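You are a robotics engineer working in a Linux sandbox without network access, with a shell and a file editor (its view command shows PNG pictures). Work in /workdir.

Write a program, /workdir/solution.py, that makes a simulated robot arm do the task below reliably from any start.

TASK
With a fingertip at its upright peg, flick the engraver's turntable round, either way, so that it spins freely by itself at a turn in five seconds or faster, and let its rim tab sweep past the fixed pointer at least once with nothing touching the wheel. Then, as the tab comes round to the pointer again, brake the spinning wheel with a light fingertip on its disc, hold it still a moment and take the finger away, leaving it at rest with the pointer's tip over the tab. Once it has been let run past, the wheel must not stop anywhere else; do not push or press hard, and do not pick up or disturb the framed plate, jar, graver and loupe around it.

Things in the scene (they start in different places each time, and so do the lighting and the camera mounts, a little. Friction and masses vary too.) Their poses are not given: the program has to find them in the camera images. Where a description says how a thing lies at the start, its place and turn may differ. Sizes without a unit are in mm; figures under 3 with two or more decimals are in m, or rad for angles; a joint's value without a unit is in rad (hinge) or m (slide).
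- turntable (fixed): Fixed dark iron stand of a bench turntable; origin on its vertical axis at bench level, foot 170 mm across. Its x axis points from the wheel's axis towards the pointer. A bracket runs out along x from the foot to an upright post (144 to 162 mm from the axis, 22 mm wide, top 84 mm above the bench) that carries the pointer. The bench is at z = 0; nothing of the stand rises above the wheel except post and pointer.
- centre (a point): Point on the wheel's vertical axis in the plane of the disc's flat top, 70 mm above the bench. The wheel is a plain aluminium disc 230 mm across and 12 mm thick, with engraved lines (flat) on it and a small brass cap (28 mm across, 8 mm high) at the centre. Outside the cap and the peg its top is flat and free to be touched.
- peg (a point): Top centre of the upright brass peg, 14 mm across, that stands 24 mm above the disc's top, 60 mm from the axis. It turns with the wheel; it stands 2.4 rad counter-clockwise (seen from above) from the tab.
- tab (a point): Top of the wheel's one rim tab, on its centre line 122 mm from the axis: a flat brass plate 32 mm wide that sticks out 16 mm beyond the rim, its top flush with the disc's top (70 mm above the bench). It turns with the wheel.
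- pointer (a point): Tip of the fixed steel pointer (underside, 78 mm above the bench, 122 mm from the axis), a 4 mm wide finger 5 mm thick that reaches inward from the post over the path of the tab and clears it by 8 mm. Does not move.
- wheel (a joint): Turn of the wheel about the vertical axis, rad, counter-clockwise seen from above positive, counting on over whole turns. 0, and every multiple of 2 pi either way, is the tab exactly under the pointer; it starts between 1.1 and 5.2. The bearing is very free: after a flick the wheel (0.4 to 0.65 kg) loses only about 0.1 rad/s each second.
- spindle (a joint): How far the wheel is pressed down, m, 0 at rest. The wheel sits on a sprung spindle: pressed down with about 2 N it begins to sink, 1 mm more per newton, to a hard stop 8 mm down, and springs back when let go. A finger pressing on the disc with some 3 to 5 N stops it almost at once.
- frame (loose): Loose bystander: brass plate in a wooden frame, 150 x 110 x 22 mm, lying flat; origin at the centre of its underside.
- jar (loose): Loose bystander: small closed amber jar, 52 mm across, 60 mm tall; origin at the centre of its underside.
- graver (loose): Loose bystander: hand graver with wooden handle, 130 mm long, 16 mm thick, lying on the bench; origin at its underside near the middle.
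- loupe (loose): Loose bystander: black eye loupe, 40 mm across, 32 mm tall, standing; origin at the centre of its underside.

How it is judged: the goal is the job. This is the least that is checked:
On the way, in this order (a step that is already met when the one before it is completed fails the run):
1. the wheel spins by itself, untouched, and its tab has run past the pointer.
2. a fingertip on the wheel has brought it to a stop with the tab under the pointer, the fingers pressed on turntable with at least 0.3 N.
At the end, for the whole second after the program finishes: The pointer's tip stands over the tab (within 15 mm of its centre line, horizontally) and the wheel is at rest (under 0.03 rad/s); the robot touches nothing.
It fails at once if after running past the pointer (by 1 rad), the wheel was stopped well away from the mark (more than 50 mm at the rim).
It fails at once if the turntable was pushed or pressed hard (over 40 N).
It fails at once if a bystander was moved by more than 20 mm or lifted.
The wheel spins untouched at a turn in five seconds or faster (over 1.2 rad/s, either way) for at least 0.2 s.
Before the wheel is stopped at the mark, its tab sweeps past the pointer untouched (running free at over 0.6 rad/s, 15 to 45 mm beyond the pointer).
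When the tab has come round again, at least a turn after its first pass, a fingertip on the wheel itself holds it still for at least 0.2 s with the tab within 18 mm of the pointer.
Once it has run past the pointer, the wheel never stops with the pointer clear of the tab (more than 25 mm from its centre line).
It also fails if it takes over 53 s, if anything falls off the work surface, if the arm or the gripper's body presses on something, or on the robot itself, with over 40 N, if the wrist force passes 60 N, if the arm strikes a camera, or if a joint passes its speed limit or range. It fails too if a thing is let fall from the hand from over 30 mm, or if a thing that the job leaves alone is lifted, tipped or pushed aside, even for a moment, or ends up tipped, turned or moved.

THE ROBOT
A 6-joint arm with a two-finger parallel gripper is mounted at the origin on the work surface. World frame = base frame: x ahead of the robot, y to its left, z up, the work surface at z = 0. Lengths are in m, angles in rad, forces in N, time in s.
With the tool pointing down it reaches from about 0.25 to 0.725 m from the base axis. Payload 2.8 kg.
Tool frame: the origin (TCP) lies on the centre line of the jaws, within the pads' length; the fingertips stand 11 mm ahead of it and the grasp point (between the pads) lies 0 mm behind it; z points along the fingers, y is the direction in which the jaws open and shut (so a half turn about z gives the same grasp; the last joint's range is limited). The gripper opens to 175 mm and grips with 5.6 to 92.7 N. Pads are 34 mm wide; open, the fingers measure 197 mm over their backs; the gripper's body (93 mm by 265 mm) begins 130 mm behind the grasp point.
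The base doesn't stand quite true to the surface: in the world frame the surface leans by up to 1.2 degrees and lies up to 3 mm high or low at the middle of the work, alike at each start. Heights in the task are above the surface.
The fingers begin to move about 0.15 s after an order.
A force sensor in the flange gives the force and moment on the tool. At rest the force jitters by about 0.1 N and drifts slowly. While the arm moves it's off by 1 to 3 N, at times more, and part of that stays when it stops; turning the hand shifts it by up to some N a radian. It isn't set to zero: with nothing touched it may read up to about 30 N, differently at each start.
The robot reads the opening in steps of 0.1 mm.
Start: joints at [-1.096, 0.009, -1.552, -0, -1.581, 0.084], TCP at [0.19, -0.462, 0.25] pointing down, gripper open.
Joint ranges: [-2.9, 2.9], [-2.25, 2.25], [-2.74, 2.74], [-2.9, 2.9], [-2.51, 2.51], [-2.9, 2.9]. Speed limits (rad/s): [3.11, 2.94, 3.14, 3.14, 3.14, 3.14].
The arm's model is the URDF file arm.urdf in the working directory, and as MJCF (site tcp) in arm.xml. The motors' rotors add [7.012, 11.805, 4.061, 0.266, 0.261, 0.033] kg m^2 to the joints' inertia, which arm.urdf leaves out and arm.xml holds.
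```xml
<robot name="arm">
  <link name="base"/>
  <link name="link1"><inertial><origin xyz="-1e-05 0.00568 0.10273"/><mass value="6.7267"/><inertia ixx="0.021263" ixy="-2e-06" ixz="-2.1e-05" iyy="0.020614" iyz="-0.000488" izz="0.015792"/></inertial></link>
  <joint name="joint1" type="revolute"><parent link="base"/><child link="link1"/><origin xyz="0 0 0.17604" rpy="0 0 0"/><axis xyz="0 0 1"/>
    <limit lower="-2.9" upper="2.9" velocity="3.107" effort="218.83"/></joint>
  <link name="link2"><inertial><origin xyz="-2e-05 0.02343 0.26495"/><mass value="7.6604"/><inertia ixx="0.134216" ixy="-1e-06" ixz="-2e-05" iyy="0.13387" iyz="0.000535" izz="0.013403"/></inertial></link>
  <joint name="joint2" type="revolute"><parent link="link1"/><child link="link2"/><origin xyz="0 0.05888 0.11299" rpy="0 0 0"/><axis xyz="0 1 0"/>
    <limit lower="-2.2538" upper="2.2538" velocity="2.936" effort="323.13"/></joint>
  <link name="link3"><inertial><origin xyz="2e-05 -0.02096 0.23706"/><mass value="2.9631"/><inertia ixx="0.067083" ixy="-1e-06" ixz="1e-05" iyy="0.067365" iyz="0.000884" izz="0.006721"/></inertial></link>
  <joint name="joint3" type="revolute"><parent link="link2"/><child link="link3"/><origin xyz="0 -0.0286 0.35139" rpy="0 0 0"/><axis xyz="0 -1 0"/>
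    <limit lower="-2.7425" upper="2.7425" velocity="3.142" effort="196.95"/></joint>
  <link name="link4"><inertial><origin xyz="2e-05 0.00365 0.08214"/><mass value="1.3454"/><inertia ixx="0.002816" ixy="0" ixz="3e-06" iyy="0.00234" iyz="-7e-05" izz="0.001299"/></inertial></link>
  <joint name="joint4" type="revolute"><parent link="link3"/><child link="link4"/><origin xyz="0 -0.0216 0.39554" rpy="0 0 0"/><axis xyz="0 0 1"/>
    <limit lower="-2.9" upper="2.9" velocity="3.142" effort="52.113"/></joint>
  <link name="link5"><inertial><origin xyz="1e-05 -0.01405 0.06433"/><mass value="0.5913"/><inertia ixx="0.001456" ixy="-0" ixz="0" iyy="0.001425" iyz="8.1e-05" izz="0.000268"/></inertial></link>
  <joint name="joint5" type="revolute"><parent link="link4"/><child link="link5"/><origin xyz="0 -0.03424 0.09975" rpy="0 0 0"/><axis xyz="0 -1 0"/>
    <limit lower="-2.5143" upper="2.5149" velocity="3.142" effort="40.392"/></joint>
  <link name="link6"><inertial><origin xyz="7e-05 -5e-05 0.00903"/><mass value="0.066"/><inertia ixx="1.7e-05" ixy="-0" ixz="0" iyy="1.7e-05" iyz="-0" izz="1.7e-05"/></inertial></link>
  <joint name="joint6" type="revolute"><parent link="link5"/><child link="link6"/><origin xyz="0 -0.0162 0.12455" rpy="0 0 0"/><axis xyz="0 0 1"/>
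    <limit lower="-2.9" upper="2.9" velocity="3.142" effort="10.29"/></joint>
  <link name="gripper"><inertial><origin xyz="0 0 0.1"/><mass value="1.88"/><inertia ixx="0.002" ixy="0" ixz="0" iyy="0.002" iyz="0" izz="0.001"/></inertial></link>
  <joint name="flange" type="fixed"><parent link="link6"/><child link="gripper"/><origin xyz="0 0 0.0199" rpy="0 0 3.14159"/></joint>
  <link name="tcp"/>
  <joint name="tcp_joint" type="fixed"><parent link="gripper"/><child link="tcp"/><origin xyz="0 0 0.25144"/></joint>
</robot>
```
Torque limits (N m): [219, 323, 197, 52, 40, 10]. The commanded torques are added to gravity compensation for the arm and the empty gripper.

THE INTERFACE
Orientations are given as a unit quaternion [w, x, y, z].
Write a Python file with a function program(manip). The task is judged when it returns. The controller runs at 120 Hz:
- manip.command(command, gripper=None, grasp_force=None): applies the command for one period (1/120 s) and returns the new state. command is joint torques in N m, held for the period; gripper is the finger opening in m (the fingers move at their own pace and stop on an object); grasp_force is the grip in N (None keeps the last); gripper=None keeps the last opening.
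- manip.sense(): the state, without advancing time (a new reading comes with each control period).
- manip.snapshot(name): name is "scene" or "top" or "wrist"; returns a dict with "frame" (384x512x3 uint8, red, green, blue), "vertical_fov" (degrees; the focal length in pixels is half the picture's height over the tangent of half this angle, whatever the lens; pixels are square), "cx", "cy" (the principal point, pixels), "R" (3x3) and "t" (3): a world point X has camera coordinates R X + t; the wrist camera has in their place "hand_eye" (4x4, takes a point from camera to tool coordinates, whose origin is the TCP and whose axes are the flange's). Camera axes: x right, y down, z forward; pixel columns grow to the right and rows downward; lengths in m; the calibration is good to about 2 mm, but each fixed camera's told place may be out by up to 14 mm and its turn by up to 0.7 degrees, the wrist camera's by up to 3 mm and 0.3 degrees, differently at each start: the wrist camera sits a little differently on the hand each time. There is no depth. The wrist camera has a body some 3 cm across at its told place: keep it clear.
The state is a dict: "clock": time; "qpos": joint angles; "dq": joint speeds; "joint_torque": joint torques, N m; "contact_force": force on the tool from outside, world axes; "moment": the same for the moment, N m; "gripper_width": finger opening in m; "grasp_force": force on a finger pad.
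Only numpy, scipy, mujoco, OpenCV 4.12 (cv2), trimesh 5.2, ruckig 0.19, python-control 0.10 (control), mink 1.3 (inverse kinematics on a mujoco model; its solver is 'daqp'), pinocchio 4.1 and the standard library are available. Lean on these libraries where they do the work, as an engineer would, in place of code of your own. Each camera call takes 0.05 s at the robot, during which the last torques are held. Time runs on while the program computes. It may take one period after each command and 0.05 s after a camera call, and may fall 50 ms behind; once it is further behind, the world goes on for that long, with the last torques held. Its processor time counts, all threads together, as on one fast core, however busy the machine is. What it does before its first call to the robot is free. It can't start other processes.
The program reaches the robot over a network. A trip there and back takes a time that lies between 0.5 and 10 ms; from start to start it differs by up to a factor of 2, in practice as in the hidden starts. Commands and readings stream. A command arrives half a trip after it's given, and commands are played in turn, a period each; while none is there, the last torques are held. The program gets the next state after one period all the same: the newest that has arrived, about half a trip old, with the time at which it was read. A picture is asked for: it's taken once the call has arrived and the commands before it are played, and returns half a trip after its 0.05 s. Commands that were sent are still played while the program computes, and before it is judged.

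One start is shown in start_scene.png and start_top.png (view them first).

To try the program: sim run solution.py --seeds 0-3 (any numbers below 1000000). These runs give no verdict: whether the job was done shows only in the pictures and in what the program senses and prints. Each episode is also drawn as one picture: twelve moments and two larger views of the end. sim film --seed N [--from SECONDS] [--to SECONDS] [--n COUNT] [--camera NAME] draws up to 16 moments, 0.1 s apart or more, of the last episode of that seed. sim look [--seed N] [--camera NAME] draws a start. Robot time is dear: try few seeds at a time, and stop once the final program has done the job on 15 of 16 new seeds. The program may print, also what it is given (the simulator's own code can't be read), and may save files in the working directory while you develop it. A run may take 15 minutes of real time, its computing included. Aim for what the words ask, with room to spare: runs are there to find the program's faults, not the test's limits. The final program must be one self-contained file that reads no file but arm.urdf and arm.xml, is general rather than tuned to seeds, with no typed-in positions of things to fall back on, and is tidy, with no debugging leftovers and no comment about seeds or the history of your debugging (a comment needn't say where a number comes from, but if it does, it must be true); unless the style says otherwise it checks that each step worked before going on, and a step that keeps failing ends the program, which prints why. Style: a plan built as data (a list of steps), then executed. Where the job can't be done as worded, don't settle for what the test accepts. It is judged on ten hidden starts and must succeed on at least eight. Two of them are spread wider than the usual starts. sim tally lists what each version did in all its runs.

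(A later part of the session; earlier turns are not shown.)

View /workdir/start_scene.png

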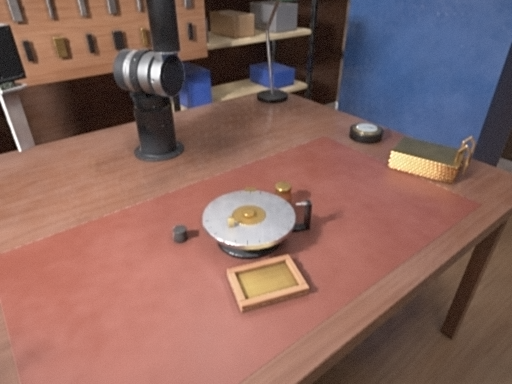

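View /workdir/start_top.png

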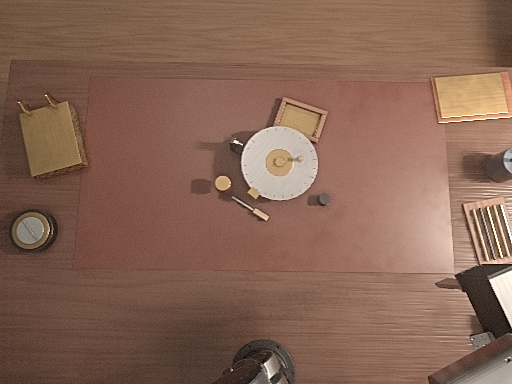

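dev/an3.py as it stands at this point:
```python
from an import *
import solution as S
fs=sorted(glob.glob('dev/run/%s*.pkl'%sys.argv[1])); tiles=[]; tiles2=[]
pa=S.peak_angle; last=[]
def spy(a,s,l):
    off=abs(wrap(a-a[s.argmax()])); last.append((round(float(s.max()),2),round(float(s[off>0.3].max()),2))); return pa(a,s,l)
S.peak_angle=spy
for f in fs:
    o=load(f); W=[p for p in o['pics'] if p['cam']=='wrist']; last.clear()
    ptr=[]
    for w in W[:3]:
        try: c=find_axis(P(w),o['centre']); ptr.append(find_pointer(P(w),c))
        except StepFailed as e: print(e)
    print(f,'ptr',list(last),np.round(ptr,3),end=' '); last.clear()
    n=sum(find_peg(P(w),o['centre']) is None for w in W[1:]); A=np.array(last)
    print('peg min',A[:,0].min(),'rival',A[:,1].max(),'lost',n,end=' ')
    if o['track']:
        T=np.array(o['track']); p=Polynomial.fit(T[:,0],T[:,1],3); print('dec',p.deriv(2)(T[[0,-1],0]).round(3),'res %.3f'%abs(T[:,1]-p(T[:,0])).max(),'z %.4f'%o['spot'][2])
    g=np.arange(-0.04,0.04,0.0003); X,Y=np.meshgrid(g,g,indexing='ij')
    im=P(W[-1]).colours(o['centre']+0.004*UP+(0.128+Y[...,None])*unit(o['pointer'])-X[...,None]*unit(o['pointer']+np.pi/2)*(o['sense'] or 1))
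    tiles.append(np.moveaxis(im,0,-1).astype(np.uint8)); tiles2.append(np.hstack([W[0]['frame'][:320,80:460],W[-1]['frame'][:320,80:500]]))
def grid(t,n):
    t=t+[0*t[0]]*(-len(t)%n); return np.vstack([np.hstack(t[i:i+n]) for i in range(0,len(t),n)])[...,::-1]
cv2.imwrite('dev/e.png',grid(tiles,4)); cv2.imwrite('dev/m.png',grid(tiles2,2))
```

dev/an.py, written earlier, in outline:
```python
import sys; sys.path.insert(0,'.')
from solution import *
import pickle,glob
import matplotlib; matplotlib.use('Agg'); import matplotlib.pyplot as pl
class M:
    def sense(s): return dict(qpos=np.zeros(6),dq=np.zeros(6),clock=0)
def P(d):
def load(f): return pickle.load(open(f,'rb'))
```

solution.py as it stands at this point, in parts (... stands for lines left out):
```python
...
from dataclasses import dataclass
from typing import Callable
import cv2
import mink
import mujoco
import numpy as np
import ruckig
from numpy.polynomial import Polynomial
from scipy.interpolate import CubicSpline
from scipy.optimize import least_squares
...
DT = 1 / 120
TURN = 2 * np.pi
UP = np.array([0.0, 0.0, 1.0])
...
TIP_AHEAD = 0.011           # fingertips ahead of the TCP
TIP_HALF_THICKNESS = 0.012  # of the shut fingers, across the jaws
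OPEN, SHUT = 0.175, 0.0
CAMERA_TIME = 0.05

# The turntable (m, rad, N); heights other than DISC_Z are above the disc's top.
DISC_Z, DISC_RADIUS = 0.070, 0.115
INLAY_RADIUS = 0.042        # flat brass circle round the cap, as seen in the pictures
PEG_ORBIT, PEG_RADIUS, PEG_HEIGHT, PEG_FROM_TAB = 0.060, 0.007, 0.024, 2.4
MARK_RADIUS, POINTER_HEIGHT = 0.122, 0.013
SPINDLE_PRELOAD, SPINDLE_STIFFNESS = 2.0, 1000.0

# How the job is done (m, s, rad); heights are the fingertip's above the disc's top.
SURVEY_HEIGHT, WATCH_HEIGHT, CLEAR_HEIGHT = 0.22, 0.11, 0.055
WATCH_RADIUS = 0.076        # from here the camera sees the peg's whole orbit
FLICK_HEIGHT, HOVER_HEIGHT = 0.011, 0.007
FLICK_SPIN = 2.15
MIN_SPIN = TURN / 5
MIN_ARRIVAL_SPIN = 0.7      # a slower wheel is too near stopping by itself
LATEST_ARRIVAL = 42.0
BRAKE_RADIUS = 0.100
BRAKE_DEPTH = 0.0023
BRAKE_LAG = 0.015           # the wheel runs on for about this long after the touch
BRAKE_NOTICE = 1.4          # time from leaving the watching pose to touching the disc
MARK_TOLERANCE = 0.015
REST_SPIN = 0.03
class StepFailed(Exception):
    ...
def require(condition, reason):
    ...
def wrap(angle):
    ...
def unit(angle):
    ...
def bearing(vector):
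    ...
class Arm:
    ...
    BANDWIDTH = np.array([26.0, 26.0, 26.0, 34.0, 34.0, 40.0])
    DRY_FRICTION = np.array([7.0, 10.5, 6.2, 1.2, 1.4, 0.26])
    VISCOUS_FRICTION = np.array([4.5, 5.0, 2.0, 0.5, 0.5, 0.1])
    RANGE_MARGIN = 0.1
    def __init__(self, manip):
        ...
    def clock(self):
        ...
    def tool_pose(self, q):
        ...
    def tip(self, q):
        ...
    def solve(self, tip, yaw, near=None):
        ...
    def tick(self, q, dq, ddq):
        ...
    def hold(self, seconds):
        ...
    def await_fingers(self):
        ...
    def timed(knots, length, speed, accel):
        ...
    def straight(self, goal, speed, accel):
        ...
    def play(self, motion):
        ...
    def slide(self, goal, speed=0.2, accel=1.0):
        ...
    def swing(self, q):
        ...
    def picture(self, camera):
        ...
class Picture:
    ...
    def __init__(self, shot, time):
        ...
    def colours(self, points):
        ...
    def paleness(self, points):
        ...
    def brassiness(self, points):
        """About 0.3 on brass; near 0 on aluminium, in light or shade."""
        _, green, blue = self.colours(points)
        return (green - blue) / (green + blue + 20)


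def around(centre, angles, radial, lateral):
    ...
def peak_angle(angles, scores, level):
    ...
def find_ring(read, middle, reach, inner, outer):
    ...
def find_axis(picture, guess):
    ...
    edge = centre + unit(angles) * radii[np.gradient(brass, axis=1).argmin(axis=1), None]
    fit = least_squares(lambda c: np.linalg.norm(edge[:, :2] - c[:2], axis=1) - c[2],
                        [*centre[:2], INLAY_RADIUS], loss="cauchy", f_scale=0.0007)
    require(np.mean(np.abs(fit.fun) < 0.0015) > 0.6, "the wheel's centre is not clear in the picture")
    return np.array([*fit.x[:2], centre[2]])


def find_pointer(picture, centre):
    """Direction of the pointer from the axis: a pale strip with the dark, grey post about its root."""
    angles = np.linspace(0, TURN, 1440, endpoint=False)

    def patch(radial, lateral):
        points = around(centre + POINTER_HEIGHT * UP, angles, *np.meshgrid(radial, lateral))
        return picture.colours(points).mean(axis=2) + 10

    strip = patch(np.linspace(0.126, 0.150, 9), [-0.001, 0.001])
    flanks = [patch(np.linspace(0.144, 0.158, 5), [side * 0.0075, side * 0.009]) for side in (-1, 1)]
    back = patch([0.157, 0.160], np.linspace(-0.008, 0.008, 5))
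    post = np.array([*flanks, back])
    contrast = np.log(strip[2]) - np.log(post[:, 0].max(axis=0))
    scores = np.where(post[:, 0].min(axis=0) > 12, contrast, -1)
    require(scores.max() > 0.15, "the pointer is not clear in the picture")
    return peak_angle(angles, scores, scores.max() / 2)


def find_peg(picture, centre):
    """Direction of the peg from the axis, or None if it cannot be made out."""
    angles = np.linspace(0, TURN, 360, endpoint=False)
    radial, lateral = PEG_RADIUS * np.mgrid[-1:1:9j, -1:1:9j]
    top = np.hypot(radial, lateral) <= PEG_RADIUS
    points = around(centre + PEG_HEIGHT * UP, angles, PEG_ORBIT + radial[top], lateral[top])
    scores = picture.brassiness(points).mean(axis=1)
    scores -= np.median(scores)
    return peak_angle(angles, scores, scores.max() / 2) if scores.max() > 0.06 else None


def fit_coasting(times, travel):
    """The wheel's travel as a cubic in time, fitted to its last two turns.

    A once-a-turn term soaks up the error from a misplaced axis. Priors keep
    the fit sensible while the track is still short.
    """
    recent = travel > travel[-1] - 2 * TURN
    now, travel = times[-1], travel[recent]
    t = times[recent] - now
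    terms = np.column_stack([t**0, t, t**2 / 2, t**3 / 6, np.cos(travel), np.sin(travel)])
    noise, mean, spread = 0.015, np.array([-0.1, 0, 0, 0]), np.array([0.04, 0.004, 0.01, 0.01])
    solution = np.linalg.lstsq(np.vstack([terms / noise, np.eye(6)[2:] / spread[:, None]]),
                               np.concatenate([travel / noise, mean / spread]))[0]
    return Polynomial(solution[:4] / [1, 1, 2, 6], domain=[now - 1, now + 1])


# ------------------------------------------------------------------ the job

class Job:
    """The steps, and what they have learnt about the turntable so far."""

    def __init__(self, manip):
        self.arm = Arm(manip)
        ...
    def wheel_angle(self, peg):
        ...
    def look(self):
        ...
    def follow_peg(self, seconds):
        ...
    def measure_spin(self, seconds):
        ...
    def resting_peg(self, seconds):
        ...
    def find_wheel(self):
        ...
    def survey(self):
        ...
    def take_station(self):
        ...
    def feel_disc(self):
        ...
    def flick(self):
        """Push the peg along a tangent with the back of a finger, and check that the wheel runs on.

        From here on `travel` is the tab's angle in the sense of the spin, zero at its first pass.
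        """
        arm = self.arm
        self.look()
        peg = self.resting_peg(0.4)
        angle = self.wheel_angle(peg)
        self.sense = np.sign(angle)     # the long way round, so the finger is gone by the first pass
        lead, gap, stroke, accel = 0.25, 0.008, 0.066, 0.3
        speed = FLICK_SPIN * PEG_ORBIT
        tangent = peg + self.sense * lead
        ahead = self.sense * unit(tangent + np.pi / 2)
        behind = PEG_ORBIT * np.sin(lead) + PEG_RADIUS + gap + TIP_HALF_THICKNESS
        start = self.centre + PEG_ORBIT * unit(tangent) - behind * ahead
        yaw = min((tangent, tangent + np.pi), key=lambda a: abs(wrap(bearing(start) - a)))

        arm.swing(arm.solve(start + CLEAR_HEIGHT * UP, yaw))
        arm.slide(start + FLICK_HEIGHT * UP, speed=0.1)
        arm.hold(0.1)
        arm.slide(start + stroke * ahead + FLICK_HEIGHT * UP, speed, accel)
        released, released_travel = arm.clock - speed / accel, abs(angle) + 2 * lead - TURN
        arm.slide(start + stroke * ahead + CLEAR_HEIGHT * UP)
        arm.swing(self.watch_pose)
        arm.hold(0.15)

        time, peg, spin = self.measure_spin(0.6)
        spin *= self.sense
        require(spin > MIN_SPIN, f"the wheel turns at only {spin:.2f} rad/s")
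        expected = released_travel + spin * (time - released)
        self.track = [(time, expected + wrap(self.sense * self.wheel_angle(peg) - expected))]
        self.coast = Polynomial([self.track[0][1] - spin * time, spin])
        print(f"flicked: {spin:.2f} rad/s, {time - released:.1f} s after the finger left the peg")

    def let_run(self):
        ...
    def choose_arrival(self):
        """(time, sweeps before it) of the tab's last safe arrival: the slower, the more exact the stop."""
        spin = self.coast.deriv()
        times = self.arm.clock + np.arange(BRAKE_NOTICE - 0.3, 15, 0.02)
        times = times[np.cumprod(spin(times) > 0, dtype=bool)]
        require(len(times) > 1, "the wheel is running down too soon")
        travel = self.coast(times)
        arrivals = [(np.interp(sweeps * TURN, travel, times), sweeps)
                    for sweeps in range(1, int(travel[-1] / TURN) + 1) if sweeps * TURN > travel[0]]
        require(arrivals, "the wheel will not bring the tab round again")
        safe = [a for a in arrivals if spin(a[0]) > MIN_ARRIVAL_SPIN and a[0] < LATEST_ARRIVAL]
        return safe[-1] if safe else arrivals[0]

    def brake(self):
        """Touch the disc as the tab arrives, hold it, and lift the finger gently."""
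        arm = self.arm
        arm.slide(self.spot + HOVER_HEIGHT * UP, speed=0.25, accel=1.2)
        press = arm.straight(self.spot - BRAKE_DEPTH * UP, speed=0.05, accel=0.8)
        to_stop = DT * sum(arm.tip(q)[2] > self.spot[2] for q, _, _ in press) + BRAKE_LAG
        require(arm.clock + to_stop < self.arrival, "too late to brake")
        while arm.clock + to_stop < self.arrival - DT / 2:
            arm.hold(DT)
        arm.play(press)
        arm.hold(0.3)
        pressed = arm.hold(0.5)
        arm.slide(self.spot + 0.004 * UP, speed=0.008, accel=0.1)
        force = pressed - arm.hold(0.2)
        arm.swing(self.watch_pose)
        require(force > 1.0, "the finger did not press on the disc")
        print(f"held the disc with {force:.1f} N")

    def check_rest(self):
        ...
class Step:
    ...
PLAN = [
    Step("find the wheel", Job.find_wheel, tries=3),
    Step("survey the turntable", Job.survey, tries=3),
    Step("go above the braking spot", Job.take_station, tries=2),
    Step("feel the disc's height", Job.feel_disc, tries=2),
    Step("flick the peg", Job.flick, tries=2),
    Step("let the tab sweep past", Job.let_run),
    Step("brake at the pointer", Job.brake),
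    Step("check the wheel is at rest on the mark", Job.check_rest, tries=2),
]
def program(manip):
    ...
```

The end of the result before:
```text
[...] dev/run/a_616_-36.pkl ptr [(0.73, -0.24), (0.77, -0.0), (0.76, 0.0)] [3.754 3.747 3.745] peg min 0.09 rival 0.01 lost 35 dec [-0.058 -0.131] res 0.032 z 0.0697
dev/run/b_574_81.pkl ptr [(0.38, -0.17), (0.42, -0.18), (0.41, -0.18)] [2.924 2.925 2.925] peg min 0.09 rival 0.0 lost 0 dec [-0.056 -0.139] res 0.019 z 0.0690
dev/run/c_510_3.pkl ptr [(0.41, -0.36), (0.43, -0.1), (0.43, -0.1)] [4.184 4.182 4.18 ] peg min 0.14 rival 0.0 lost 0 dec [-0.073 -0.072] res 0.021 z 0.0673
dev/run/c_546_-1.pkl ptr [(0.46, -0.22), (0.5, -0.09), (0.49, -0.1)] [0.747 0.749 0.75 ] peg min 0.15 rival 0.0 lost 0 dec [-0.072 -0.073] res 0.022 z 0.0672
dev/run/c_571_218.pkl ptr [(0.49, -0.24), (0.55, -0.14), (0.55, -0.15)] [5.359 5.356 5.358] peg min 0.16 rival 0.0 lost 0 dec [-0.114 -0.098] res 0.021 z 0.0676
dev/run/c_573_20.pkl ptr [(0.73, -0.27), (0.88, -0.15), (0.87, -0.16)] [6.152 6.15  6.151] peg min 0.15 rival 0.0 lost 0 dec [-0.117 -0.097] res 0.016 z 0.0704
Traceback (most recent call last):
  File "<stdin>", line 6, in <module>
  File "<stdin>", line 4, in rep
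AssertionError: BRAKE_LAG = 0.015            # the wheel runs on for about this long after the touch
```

```bash
cd /workdir; sed -i '/^BRAKE_LAG/d' solution.py; python - <<'E'
s=open('solution.py').read()
def rep(a,b):
    global s
    assert s.count(a)==1,a
    s=s.replace(a,b)
rep(" + BRAKE_LAG","")
s=s.replace("to_stop","to_touch")
rep('''        _, green, blue = self.colours(points)
        return (green - blue) / (green + blue + 20)''','''        red, green, blue = self.colours(points)
        yellow = (red + green) / 2
        return (yellow - blue) / (yellow + blue + 20)''')
rep("scores.max() > 0.06","scores.max() > 0.05")
a=s.index("def fit_coasting"); b=s.index("# ------------------------------------------------------------------ the job")
s=s[:a]+'''def fit_coasting(times, travel):
    """The wheel's travel against time, slowing steadily, fitted to its last two turns.

    A once-a-turn term soaks up the error from a misplaced axis. Priors on it
    and on the slowing keep the fit sensible while the track is still short.
    """
    recent = travel > travel[-1] - 2 * TURN
    now, travel = times[-1], travel[recent]
    t = times[recent] - now
    terms = np.column_stack([np.ones_like(t), t, t**2, np.cos(travel), np.sin(travel)])
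    noise, prior, spread = 0.015, np.array([-USUAL_SLOWING / 2, 0, 0]), np.array([0.02, 0.01, 0.01])
    solution = np.linalg.lstsq(np.vstack([terms / noise, np.eye(5)[2:] / spread[:, None]]),
                               np.concatenate([travel / noise, prior / spread]), rcond=None)[0]
    return Polynomial(solution[:3], domain=[now - 1, now + 1])


'''+s[b:]
rep("SPINDLE_PRELOAD, SPINDLE_STIFFNESS = 2.0, 1000.0\n","SPINDLE_PRELOAD, SPINDLE_STIFFNESS = 2.0, 1000.0\nUSUAL_SLOWING = 0.1         # rad/s lost each second\n")
rep("np.arange(BRAKE_NOTICE - 0.3, 15, 0.02)\n        times = times[np.cumprod(spin(times) > 0, dtype=bool)]","np.arange(BRAKE_NOTICE - 0.3, 15, 0.02)\n        times = times[spin(times) > 0]")
a=s.index("def find_pointer"); b=s.index("def find_peg")
s=s[:a]+'''def find_pointer(picture, centre):
    """Direction of the pointer from the axis: a pale strip with the dark stand on both its flanks."""
    angles = np.linspace(0, TURN, 1440, endpoint=False)

    def patch(radial, lateral):
        points = around(centre + POINTER_HEIGHT * UP, angles, *np.meshgrid(radial, lateral))
        return picture.colours(points).mean(axis=2)

    # Reading the strip in blue and the flanks in red counts against brass, wood and the mat in either place.
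    strip = patch(np.linspace(0.126, 0.150, 9), [-0.001, 0.001])[2]
    flanks = np.array([patch(np.linspace(0.143, 0.155, 5), [side * 0.0075, side * 0.009])[0] for side in (-1, 1)])
    in_picture = flanks.min(axis=0) > 2
    scores = in_picture * np.log((strip + 10) / (flanks.max(axis=0) + 10))
    require(scores.max() > 0.2, "the pointer is not clear in the picture")
    return peak_angle(angles, scores, scores.max() / 2)


'''+s[b:]
rep("FLICK_SPIN = 2.15","FLICK_SPIN = 2.2")
rep("0.25, 0.008, 0.066, 0.3","0.25, 0.008, 0.068, 0.3")
open('solution.py','w').write(s)
E
python dev/an3.py '[abc]'; cat > dev/t2.py <<'E'
from an import *
for f in sorted(glob.glob('dev/run/[bc]*.pkl')):
    o=load(f); T=np.array(o['track']); full=fit_coasting(*T.T); out=[]
    for n in (8,15,25,40,60):
        if T[n,0]+1.4<T[-1,0]:
            c=fit_coasting(*T[:n].T); t=T[n,0]+1.4; out.append('%.1fs:%.1fmm a=%.3f'%(T[n,0]-T[0,0],122*(c(t)-Polynomial.fit(*T.T,2)(t)),c.deriv(2)(t)))
    print(out, 'final %.1f'%(122*wrap(full(o['arrival']))))
E
python dev/t2.py; sed -n '/^class Job/,$p' solution.py
```

```text
dev/run/a_478_132.pkl ptr [(0.53, -0.3), (1.16, -0.0), (1.17, -0.0)] [5.867 5.858 5.858] peg min 0.07 rival 0.01 lost 4 dec [-0.085 -0.177] res 0.024 z 0.0684
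dev/run/a_616_-36.pkl ptr [(0.97, -0.2), (1.07, 0.15), (1.12, 0.15)] [3.756 3.744 3.744] peg min 0.06 rival 0.01 lost 33 dec [-0.058 -0.131] res 0.032 z 0.0697
dev/run/b_574_81.pkl ptr [(0.91, -0.17), (1.01, 0.0), (0.97, 0.0)] [2.923 2.921 2.921] peg min 0.13 rival 0.01 lost 0 dec [-0.056 -0.139] res 0.019 z 0.0690
dev/run/c_510_3.pkl ptr [(0.79, -0.2), (0.9, 0.0), (0.93, 0.0)] [4.187 4.178 4.177] peg min 0.17 rival 0.01 lost 0 dec [-0.073 -0.072] res 0.021 z 0.0673
dev/run/c_546_-1.pkl ptr [(0.73, -0.24), (1.02, 0.0), (0.95, 0.0)] [0.747 0.751 0.751] peg min 0.19 rival 0.0 lost 0 dec [-0.072 -0.073] res 0.022 z 0.0672
dev/run/c_571_218.pkl ptr [(0.66, -0.23), (1.27, 0.0), (1.27, 0.0)] [5.361 5.357 5.357] peg min 0.19 rival 0.0 lost 0 dec [-0.114 -0.098] res 0.021 z 0.0676
dev/run/c_573_20.pkl ptr [(0.79, -0.27), (1.22, -0.0), (1.37, -0.0)] [6.153 6.15  6.148] peg min 0.19 rival 0.0 lost 0 dec [-0.117 -0.097] res 0.016 z 0.0704
['0.8s:-2.3mm a=-0.104', '1.2s:-2.9mm a=-0.104', '1.8s:-4.6mm a=-0.102', '2.7s:3.1mm a=-0.089'] final 0.5
['0.8s:-6.6mm a=-0.103', '1.2s:-2.3mm a=-0.092', '1.8s:-2.6mm a=-0.088', '2.7s:-10.0mm a=-0.093', '3.9s:1.4mm a=-0.071'] final -0.9
['0.8s:-3.0mm a=-0.100', '1.2s:-4.1mm a=-0.097', '1.8s:-3.0mm a=-0.089', '2.7s:-7.9mm a=-0.090', '3.9s:1.5mm a=-0.070'] final 0.2
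['0.7s:-0.8mm a=-0.100', '1.2s:-4.1mm a=-0.107', '1.8s:-0.4mm a=-0.099', '2.6s:5.2mm a=-0.093', '3.8s:2.6mm a=-0.102'] final -0.3
['0.8s:1.2mm a=-0.097', '1.2s:2.9mm a=-0.095', '1.8s:5.8mm a=-0.095', '2.7s:1.7mm a=-0.106', '3.9s:-2.5mm a=-0.112'] final -0.9
class Job:
    """The steps, and what they have learnt about the turntable so far."""

    def __init__(self, manip):
        self.arm = Arm(manip)
        self.centre = None      # of the disc's top
        self.pointer = None     # direction of the pointer from the axis
        self.spot = None        # where on the disc the finger brakes
        self.watch_pose = None  # joint angles above that spot, with the camera over the wheel
        self.survey_turn = 0.0  # of the hand, for the next survey
        self.sense = None       # of the spin: +1 counter-clockwise, -1 clockwise
        self.track = []         # (time, travel) of the coasting wheel
        self.coast = None       # its travel as a function of time
        self.arrival = None     # when the tab will be under the pointer

    def wheel_angle(self, peg):
        """Angle of the tab from the pointer, for the peg in the given direction."""
        return wrap(peg - PEG_FROM_TAB - self.pointer)

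    def look(self):
        """Measure the axis and the pointer with the wrist camera."""
        self.arm.hold(0.2)
        picture = self.arm.picture("wrist")
        self.centre = find_axis(picture, self.centre)
        self.pointer = find_pointer(picture, self.centre)

    def follow_peg(self, seconds):
        """Times and unwrapped directions of the peg over the next `seconds`."""
        end, seen = self.arm.clock + seconds, []
        while self.arm.clock < end:
            picture = self.arm.picture("wrist")
            peg = find_peg(picture, self.centre)
            if peg is not None:
                seen.append((picture.time, peg))
        times, pegs = np.reshape(seen, (-1, 2)).T
        return times, np.unwrap(pegs)

    def measure_spin(self, seconds):
        """(time, peg direction, spin) half way through the next `seconds`."""
        times, pegs = self.follow_peg(seconds)
        require(len(times) >= 4, "lost sight of the peg")
        return times.mean(), pegs.mean(), np.polyfit(times, pegs, 1)[0]

    def resting_peg(self, seconds):
        """Direction of the peg, which must stand still for the next `seconds`."""
        _, peg, spin = self.measure_spin(seconds)
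        require(abs(spin) < REST_SPIN, f"the wheel is turning at {spin:.2f} rad/s")
        return peg

    def find_wheel(self):
        """Search the arm's whole reach in the top camera's picture for the aluminium disc."""
        picture = self.arm.picture("top")
        self.centre = find_ring(picture.paleness, np.array([0.5, 0.0, DISC_Z]), 0.4, INLAY_RADIUS, DISC_RADIUS)

    def survey(self):
        """See the whole turntable between the open fingers; each try turns the hand further."""
        yaw = bearing(self.centre) + self.survey_turn
        self.survey_turn += 0.8
        self.arm.swing(self.arm.solve(self.centre + SURVEY_HEIGHT * UP - 0.01 * unit(yaw), yaw))
        self.look()

    def take_station(self):
        """Go above a braking spot beside the pointer, on the robot's side, camera towards the axis."""
        sides = self.pointer + np.radians([-85, -70, -55, 55, 70, 85])
        side = min(sides, key=lambda angle: unit(angle) @ self.centre)
        self.watch_pose = self.arm.solve(self.centre + WATCH_RADIUS * unit(side) + WATCH_HEIGHT * UP, side + np.pi)
        self.arm.opening = SHUT
        self.arm.swing(self.watch_pose)
        self.arm.await_fingers()
        surveyed = self.pointer
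        self.look()
        require(abs(wrap(self.pointer - surveyed)) < 0.1, "the pointer is not where the survey put it")
        self.spot = self.centre + BRAKE_RADIUS * unit(side)

    def feel_disc(self):
        """Touch the resting disc at the braking spot to learn its height."""
        arm = self.arm
        arm.slide(self.spot + 0.013 * UP)
        arm.hold(0.15)
        free = arm.hold(0.15)
        for sample in arm.straight(self.spot - 0.013 * UP, speed=0.008, accel=0.2):
            arm.tick(*sample)
            if arm.state["contact_force"][2] - free > 4.5:
                break
        arm.hold(0.15)
        pressed, low = arm.hold(0.15), arm.tip(arm.state["qpos"])
        arm.slide(low + 0.007 * UP, speed=0.01, accel=0.2)
        arm.hold(0.15)
        force = pressed - arm.hold(0.15)
        arm.swing(self.watch_pose)
        require(force > SPINDLE_PRELOAD, "the finger did not feel the disc")
        self.spot[2] = self.centre[2] = low[2] + (force - SPINDLE_PRELOAD) / SPINDLE_STIFFNESS

    def flick(self):
        """Push the peg along a tangent with the back of a finger, and check that the wheel runs on.

        From here on `travel` is the tab's angle in the sense of the spin, zero at its first pass.
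        """
        arm = self.arm
        self.look()
        peg = self.resting_peg(0.4)
        angle = self.wheel_angle(peg)
        self.sense = np.sign(angle)     # the long way round, so the finger is gone by the first pass
        lead, gap, stroke, accel = 0.25, 0.008, 0.068, 0.3
        speed = FLICK_SPIN * PEG_ORBIT
        tangent = peg + self.sense * lead
        ahead = self.sense * unit(tangent + np.pi / 2)
        behind = PEG_ORBIT * np.sin(lead) + PEG_RADIUS + gap + TIP_HALF_THICKNESS
        start = self.centre + PEG_ORBIT * unit(tangent) - behind * ahead
        yaw = min((tangent, tangent + np.pi), key=lambda a: abs(wrap(bearing(start) - a)))

        arm.swing(arm.solve(start + CLEAR_HEIGHT * UP, yaw))
        arm.slide(start + FLICK_HEIGHT * UP, speed=0.1)
        arm.hold(0.1)
        arm.slide(start + stroke * ahead + FLICK_HEIGHT * UP, speed, accel)
        released, released_travel = arm.clock - speed / accel, abs(angle) + 2 * lead - TURN
        arm.slide(start + stroke * ahead + CLEAR_HEIGHT * UP)
        arm.swing(self.watch_pose)
        arm.hold(0.15)

        time, peg, spin = self.measure_spin(0.6)
        spin *= self.sense
        require(spin > MIN_SPIN, f"the wheel turns at only {spin:.2f} rad/s")
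        expected = released_travel + spin * (time - released)
        self.track = [(time, expected + wrap(self.sense * self.wheel_angle(peg) - expected))]
        self.coast = Polynomial([self.track[0][1] - spin * time, spin])
        print(f"flicked: {spin:.2f} rad/s, {time - released:.1f} s after the finger left the peg")

    def let_run(self):
        """Follow the coasting wheel until it is time to go down and brake it."""
        while True:
            for time, peg in zip(*self.follow_peg(0.1)):
                surprise = wrap(self.sense * self.wheel_angle(peg) - self.coast(time))
                if abs(surprise) < 0.3:
                    self.track.append((time, self.coast(time) + surprise))
            require(self.arm.clock - self.track[-1][0] < 3.0, "lost sight of the peg")
            self.coast = fit_coasting(*np.array(self.track).T)
            self.arrival, sweeps = self.choose_arrival()
            if self.arrival - self.arm.clock < BRAKE_NOTICE:
                print(f"braking after {sweeps} free sweeps, at {self.coast.deriv()(self.arrival):.2f} rad/s")
                return

    def choose_arrival(self):
        """(time, sweeps before it) of the tab's last safe arrival: the slower, the more exact the stop."""
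        spin = self.coast.deriv()
        times = self.arm.clock + np.arange(BRAKE_NOTICE - 0.3, 15, 0.02)
        times = times[spin(times) > 0]
        require(len(times) > 1, "the wheel is running down too soon")
        travel = self.coast(times)
        arrivals = [(np.interp(sweeps * TURN, travel, times), sweeps)
                    for sweeps in range(1, int(travel[-1] / TURN) + 1) if sweeps * TURN > travel[0]]
        require(arrivals, "the wheel will not bring the tab round again")
        safe = [a for a in arrivals if spin(a[0]) > MIN_ARRIVAL_SPIN and a[0] < LATEST_ARRIVAL]
        return safe[-1] if safe else arrivals[0]

    def brake(self):
        """Touch the disc as the tab arrives, hold it, and lift the finger gently."""
        arm = self.arm
        arm.slide(self.spot + HOVER_HEIGHT * UP, speed=0.25, accel=1.2)
        press = arm.straight(self.spot - BRAKE_DEPTH * UP, speed=0.05, accel=0.8)
        to_touch = DT * sum(arm.tip(q)[2] > self.spot[2] for q, _, _ in press)
        require(arm.clock + to_touch < self.arrival, "too late to brake")
        while arm.clock + to_touch < self.arrival - DT / 2:
            arm.hold(DT)
        arm.play(press)
        arm.hold(0.3)
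        pressed = arm.hold(0.5)
        arm.slide(self.spot + 0.004 * UP, speed=0.008, accel=0.1)
        force = pressed - arm.hold(0.2)
        arm.swing(self.watch_pose)
        require(force > 1.0, "the finger did not press on the disc")
        print(f"held the disc with {force:.1f} N")

    def check_rest(self):
        self.arm.hold(0.2)
        miss = MARK_RADIUS * self.sense * self.wheel_angle(self.resting_peg(0.8))
        require(abs(miss) < MARK_TOLERANCE, f"the tab stopped {1000 * miss:+.0f} mm from the pointer")
        print(f"at rest, the tab {1000 * miss:+.1f} mm past the pointer")


@dataclass(frozen=True)
class Step:
    name: str
    action: Callable[[Job], None]   # raises StepFailed unless it has worked
    tries: int = 1


PLAN = [
    Step("find the wheel", Job.find_wheel, tries=3),
    Step("survey the turntable", Job.survey, tries=3),
    Step("go above the braking spot", Job.take_station, tries=2),
    Step("feel the disc's height", Job.feel_disc, tries=2),
    Step("flick the peg", Job.flick, tries=2),
    Step("let the tab sweep past", Job.let_run),
    Step("brake at the pointer", Job.brake),
    Step("check the wheel is at rest on the mark", Job.check_rest, tries=2),
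]


def program(manip):
    job = Job(manip)
    for step in PLAN:
        for attempt in range(1, step.tries + 1):
            try:
                step.action(job)
                break
            except StepFailed as failure:
                print(f"{step.name}, try {attempt} of {step.tries}: {failure}")
        else:
            print(f"gave up: could not {step.name}")
            return
    print("done")
```

```bash
cd /workdir; sed -i 's/^FLICK_SPIN = 2.2/FLICK_SPIN = 2.3/; s/0.25, 0.008, 0.068, 0.3/0.25, 0.008, 0.074, 0.3/; s/^LATEST_ARRIVAL = 42.0/LATEST_ARRIVAL = 40.0       # leaves time to brake and check within the limit/' solution.py; sim run solution.py --seeds 100-105
```

```text
seed 100: ran (38.35 s)
  peaks (forces smoothed over 0.04 s; joint_speed as a share of its limit): {'wrist_N': 5.19, 'joint_speed': 0.52}
  printed:
    flicked: 2.27 rad/s, 2.5 s after the finger left the peg
    braking after 5 free sweeps, at 0.87 rad/s
    held the disc with 4.1 N
    at rest, the tab -2.1 mm past the pointer
    done
seed 101: ran (30.71 s)
  peaks (forces smoothed over 0.04 s; joint_speed as a share of its limit): {'wrist_N': 5.02, 'joint_speed': 0.52}
  printed:
    flicked: 2.43 rad/s, 2.1 s after the finger left the peg
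    braking after 4 free sweeps, at 1.20 rad/s
    held the disc with 4.7 N
    at rest, the tab +0.0 mm past the pointer
    done
seed 102: ran (28.28 s)
  peaks (forces smoothed over 0.04 s; joint_speed as a share of its limit): {'wrist_N': 6.24, 'joint_speed': 0.52}
  printed:
    flicked: 2.21 rad/s, 3.1 s after the finger left the peg
    braking after 3 free sweeps, at 1.34 rad/s
    held the disc with 4.7 N
    at rest, the tab -0.0 mm past the pointer
    done
seed 103: ran (25.85 s)
  peaks (forces smoothed over 0.04 s; joint_speed as a share of its limit): {'wrist_N': 5.73, 'joint_speed': 0.52}
  printed:
    flicked: 1.89 rad/s, 2.2 s after the finger left the peg
    braking after 2 free sweeps, at 0.93 rad/s
    held the disc with 4.7 N
    at rest, the tab +1.6 mm past the pointer
    done
seed 104: ran (24.82 s)
  peaks (forces smoothed over 0.04 s; joint_speed as a share of its limit): {'wrist_N': 4.99, 'joint_speed': 0.52}
  printed:
    flicked: 1.95 rad/s, 2.0 s after the finger left the peg
    braking after 2 free sweeps, at 1.28 rad/s
    held the disc with 4.2 N
    at rest, the tab +6.3 mm past the pointer
    done
seed 105: ran (30.48 s)
  peaks (forces smoothed over 0.04 s; joint_speed as a share of its limit): {'wrist_N': 5.46, 'joint_speed': 0.52}
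  printed:
    flicked: 1.98 rad/s, 2.4 s after the finger left the peg
    braking after 3 free sweeps, at 1.06 rad/s
    held the disc with 4.4 N
    at rest, the tab -0.9 mm past the pointer
    done
seed 100 drawn, picture: /workdir/pics/film_19_100.png
seed 101 drawn, picture: /workdir/pics/film_19_101.png
seed 102 drawn, picture: /workdir/pics/film_19_102.png
seed 103 drawn, picture: /workdir/pics/film_19_103.png
seed 104 drawn, picture: /workdir/pics/film_19_104.png
seed 105 drawn, picture: /workdir/pics/film_19_105.png
6 run
```

```bash
cd /workdir; sim run solution.py --seeds 106-115 | grep -v drawn; python - <<'E'
import cv2,glob,numpy as np
t=[]
for s in range(100,116):
    im=cv2.imread(glob.glob(f'/workdir/pics/film_*_{s}.png')[0])[675:1035,60:560].copy()
    cv2.putText(im,str(s),(5,350),0,0.8,(0,255,255),2); t.append(im)
cv2.imwrite('/workdir/dev/e.png',np.vstack([np.hstack(t[i:i+4]) for i in range(0,16,4)]))
E
sim tally
```

View /workdir/dev/e.png

```text
seed 106: ran (34.14 s)
  peaks (forces smoothed over 0.04 s; joint_speed as a share of its limit): {'wrist_N': 4.99, 'joint_speed': 0.51}
  printed:
    flicked: 2.21 rad/s, 3.5 s after the finger left the peg
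    braking after 4 free sweeps, at 0.83 rad/s
    held the disc with 3.9 N
    at rest, the tab +2.2 mm past the pointer
    done
seed 107: ran (38.25 s)
  peaks (forces smoothed over 0.04 s; joint_speed as a share of its limit): {'wrist_N': 5.12, 'joint_speed': 0.52}
  printed:
    flicked: 2.13 rad/s, 2.9 s after the finger left the peg
    braking after 5 free sweeps, at 0.77 rad/s
    held the disc with 4.1 N
    at rest, the tab -1.2 mm past the pointer
    done
seed 108: ran (33.47 s)
  peaks (forces smoothed over 0.04 s; joint_speed as a share of its limit): {'wrist_N': 6.42, 'joint_speed': 0.52}
  printed:
    flicked: 2.20 rad/s, 1.8 s after the finger left the peg
    braking after 4 free sweeps, at 0.90 rad/s
    held the disc with 4.1 N
    at rest, the tab -0.2 mm past the pointer
    done
seed 109: ran (30.94 s)
  peaks (forces smoothed over 0.04 s; joint_speed as a share of its limit): {'wrist_N': 5.92, 'joint_speed': 0.52}
  printed:
    flicked: 1.98 rad/s, 3.3 s after the finger left the peg
    braking after 3 free sweeps, at 0.87 rad/s
    held the disc with 4.5 N
    at rest, the tab +0.3 mm past the pointer
    done
seed 110: ran (37.07 s)
  peaks (forces smoothed over 0.04 s; joint_speed as a share of its limit): {'wrist_N': 5.02, 'joint_speed': 0.52}
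  printed:
    flicked: 2.31 rad/s, 2.0 s after the finger left the peg
    braking after 5 free sweeps, at 0.87 rad/s
    held the disc with 4.4 N
    at rest, the tab -2.8 mm past the pointer
    done
seed 111: ran (34.79 s)
  peaks (forces smoothed over 0.04 s; joint_speed as a share of its limit): {'wrist_N': 4.99, 'joint_speed': 0.52}
  printed:
    survey the turntable, try 1 of 3: the pointer is not clear in the picture
    flicked: 2.15 rad/s, 2.6 s after the finger left the peg
    braking after 4 free sweeps, at 0.88 rad/s
    held the disc with 4.1 N
    at rest, the tab -0.3 mm past the pointer
    done
seed 112: ran (29.94 s)
  peaks (forces smoothed over 0.04 s; joint_speed as a share of its limit): {'wrist_N': 4.98, 'joint_speed': 0.52}
  printed:
    flicked: 2.08 rad/s, 3.0 s after the finger left the peg
    braking after 3 free sweeps, at 1.11 rad/s
    held the disc with 4.3 N
    at rest, the tab +2.7 mm past the pointer
    done
seed 113: ran (24.6 s)
  peaks (forces smoothed over 0.04 s; joint_speed as a share of its limit): {'wrist_N': 5.53, 'joint_speed': 0.52}
  printed:
    flicked: 1.90 rad/s, 2.5 s after the finger left the peg
    braking after 2 free sweeps, at 1.24 rad/s
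    held the disc with 4.4 N
    at rest, the tab +1.2 mm past the pointer
    done
seed 114: ran (35.22 s)
  peaks (forces smoothed over 0.04 s; joint_speed as a share of its limit): {'wrist_N': 4.5, 'joint_speed': 0.52}
  printed:
    flicked: 2.29 rad/s, 2.5 s after the finger left the peg
    braking after 5 free sweeps, at 1.01 rad/s
    held the disc with 4.2 N
    at rest, the tab -0.7 mm past the pointer
    done
seed 115: ran (31.6 s)
  peaks (forces smoothed over 0.04 s; joint_speed as a share of its limit): {'wrist_N': 4.47, 'joint_speed': 0.52}
  printed:
    flicked: 2.41 rad/s, 2.2 s after the finger left the peg
    braking after 4 free sweeps, at 1.16 rad/s
    held the disc with 4.3 N
    at rest, the tab +1.8 mm past the pointer
    done
10 run
version 1, dev/probe0.py: 1 runs, on seeds 0; peak wrist force 0 N, highest fall 0 mm, largest shift of a thing to be left alone 0 mm
version 2, dev/probe1.py: 3 runs, on seeds 0,5-6; peak wrist force 5 N, highest fall 0 mm, largest shift of a thing to be left alone 0 mm
version 3, dev/logged.py: 2 runs, on seeds 0,5; peak wrist force 7 N, highest fall 0 mm, largest shift of a thing to be left alone 0 mm
version 4, dev/logged.py: 3 runs, on seeds 1-2,5; peak wrist force 6 N, highest fall 0 mm, largest shift of a thing to be left alone 0 mm
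version 5, dev/logged.py: 4 runs, on seeds 3-4,6-7; peak wrist force 5 N, highest fall 0 mm, largest shift of a thing to be left alone 0 mm
version 6, solution.py as it stands: 16 runs, on seeds 100-115; peak wrist force 6 N, highest fall 0 mm, largest shift of a thing to be left alone 0 mm
```

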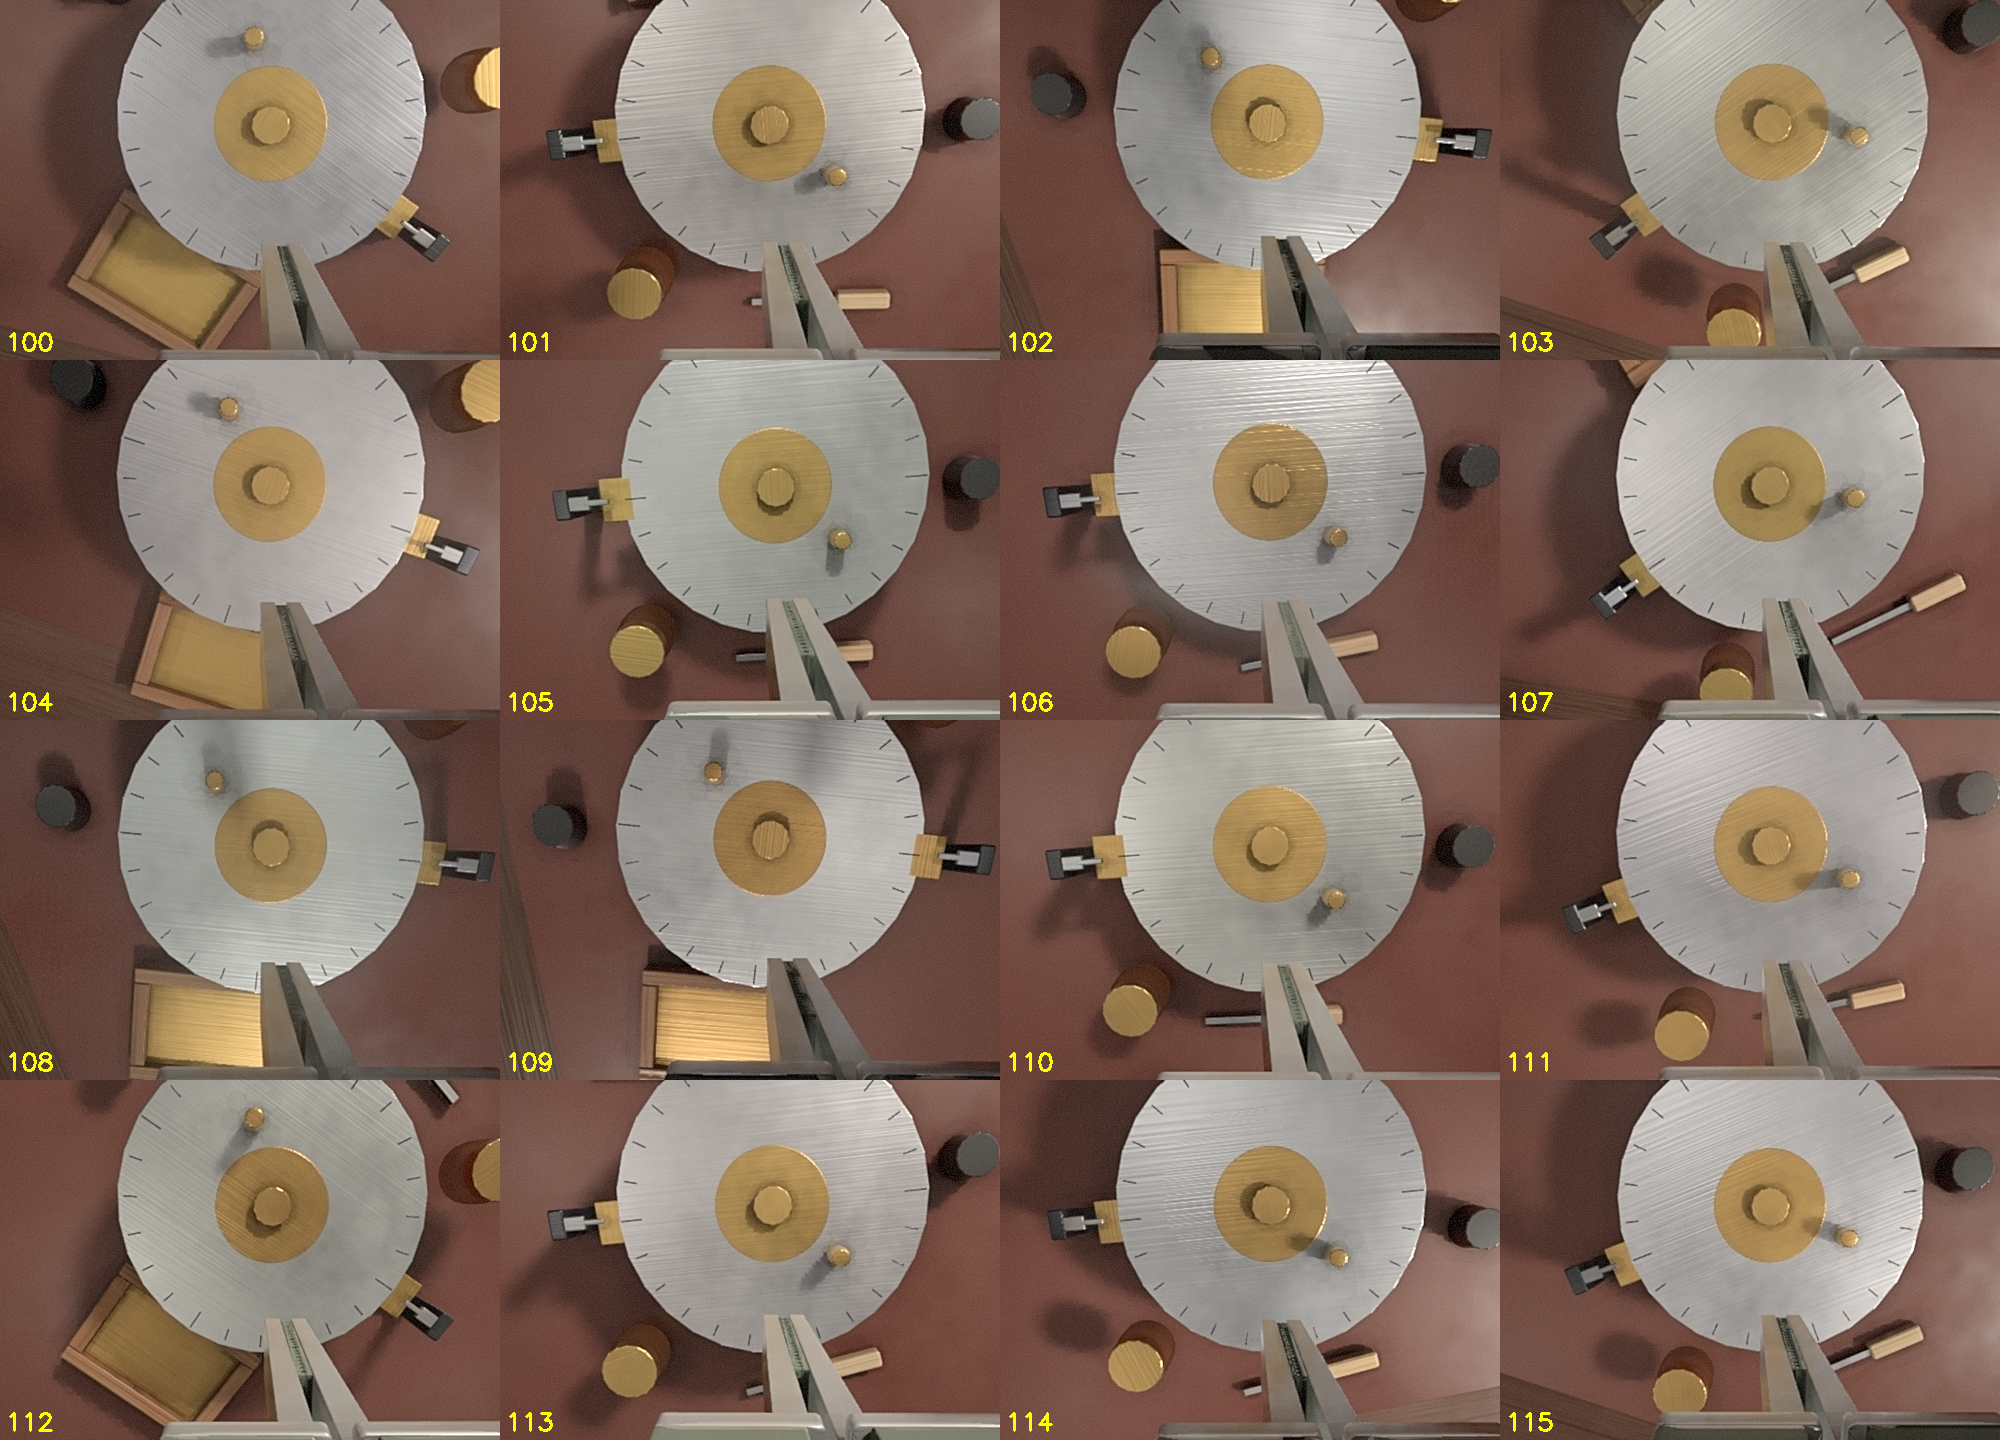

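```bash
cd /workdir; sim film --seed 111 --from 1.3 --to 2.9 --n 4 --camera wrist; sed -n 1,62p solution.py; python - <<'E'
import re
s=open('/workdir/solution.py').read()
print([n for n in set(re.findall(r'\b[A-Z][A-Z_]{2,}\b',s))|set(re.findall(r'def (\w+)',s)) if len(re.findall(r'\b'+n+r'\b',s))<2])
E
cp $(ls -t pics/*.png | head -1) dev/f.png
```

View /workdir/dev/f.png

```text
picture: /workdir/pics/part_0_111.png
"""Flick the engraver's turntable, let it run, and brake it with the tab under the pointer.

The shut fingers are the fingertip. The wrist camera follows the peg while the
wheel coasts; a fit of its angle against time tells when to touch the disc.
The steps are listed in PLAN at the end of the file.
"""
from dataclasses import dataclass
from typing import Callable

import cv2
import mink
import mujoco
import numpy as np
import ruckig
from numpy.polynomial import Polynomial
from scipy.interpolate import CubicSpline
from scipy.optimize import least_squares

cv2.setNumThreads(1)

DT = 1 / 120
TURN = 2 * np.pi
UP = np.array([0.0, 0.0, 1.0])

# The robot (m, s).
TIP_AHEAD = 0.011           # fingertips ahead of the TCP
TIP_HALF_THICKNESS = 0.012  # of the shut fingers, across the jaws
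OPEN, SHUT = 0.175, 0.0
CAMERA_TIME = 0.05

# The turntable (m, rad, N); heights other than DISC_Z are above the disc's top.
DISC_Z, DISC_RADIUS = 0.070, 0.115
INLAY_RADIUS = 0.042        # flat brass circle round the cap, as seen in the pictures
PEG_ORBIT, PEG_RADIUS, PEG_HEIGHT, PEG_FROM_TAB = 0.060, 0.007, 0.024, 2.4
MARK_RADIUS, POINTER_HEIGHT = 0.122, 0.013
SPINDLE_PRELOAD, SPINDLE_STIFFNESS = 2.0, 1000.0
USUAL_SLOWING = 0.1         # rad/s lost each second

# How the job is done (m, s, rad); heights are the fingertip's above the disc's top.
SURVEY_HEIGHT, WATCH_HEIGHT, CLEAR_HEIGHT = 0.22, 0.11, 0.055
WATCH_RADIUS = 0.076        # from here the camera sees the peg's whole orbit
FLICK_HEIGHT, HOVER_HEIGHT = 0.011, 0.007
FLICK_SPIN = 2.3
MIN_SPIN = TURN / 5
MIN_ARRIVAL_SPIN = 0.7      # a slower wheel is too near stopping by itself
LATEST_ARRIVAL = 40.0       # leaves time to brake and check within the limit
BRAKE_RADIUS = 0.100
BRAKE_DEPTH = 0.0023
BRAKE_NOTICE = 1.4          # time from leaving the watching pose to touching the disc
MARK_TOLERANCE = 0.015
REST_SPIN = 0.03


class StepFailed(Exception):
    """A step did not have the effect it should have."""


def require(condition, reason):
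    if not condition:
        raise StepFailed(reason)


['program', 'INTER_LINEAR', 'TM_CCOEFF_NORMED', 'TCP']
```

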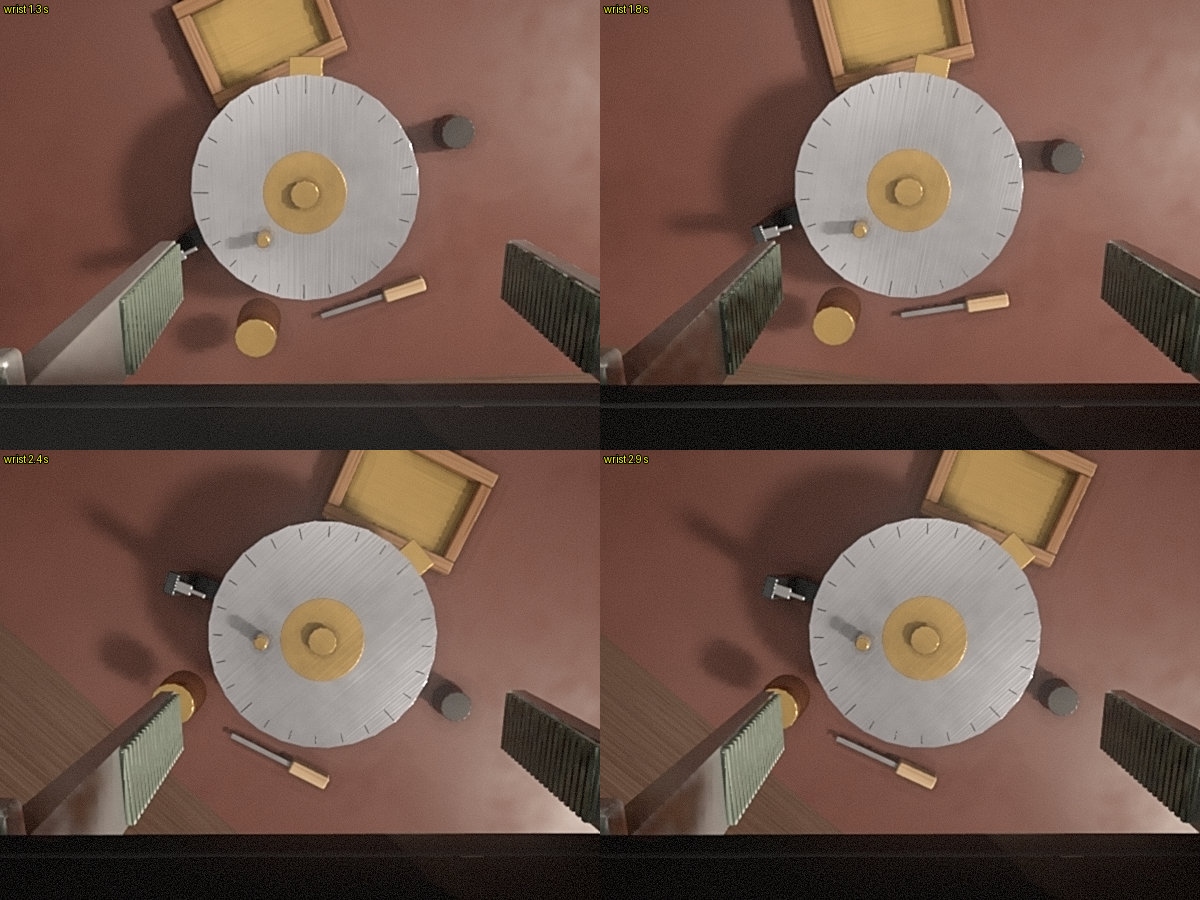

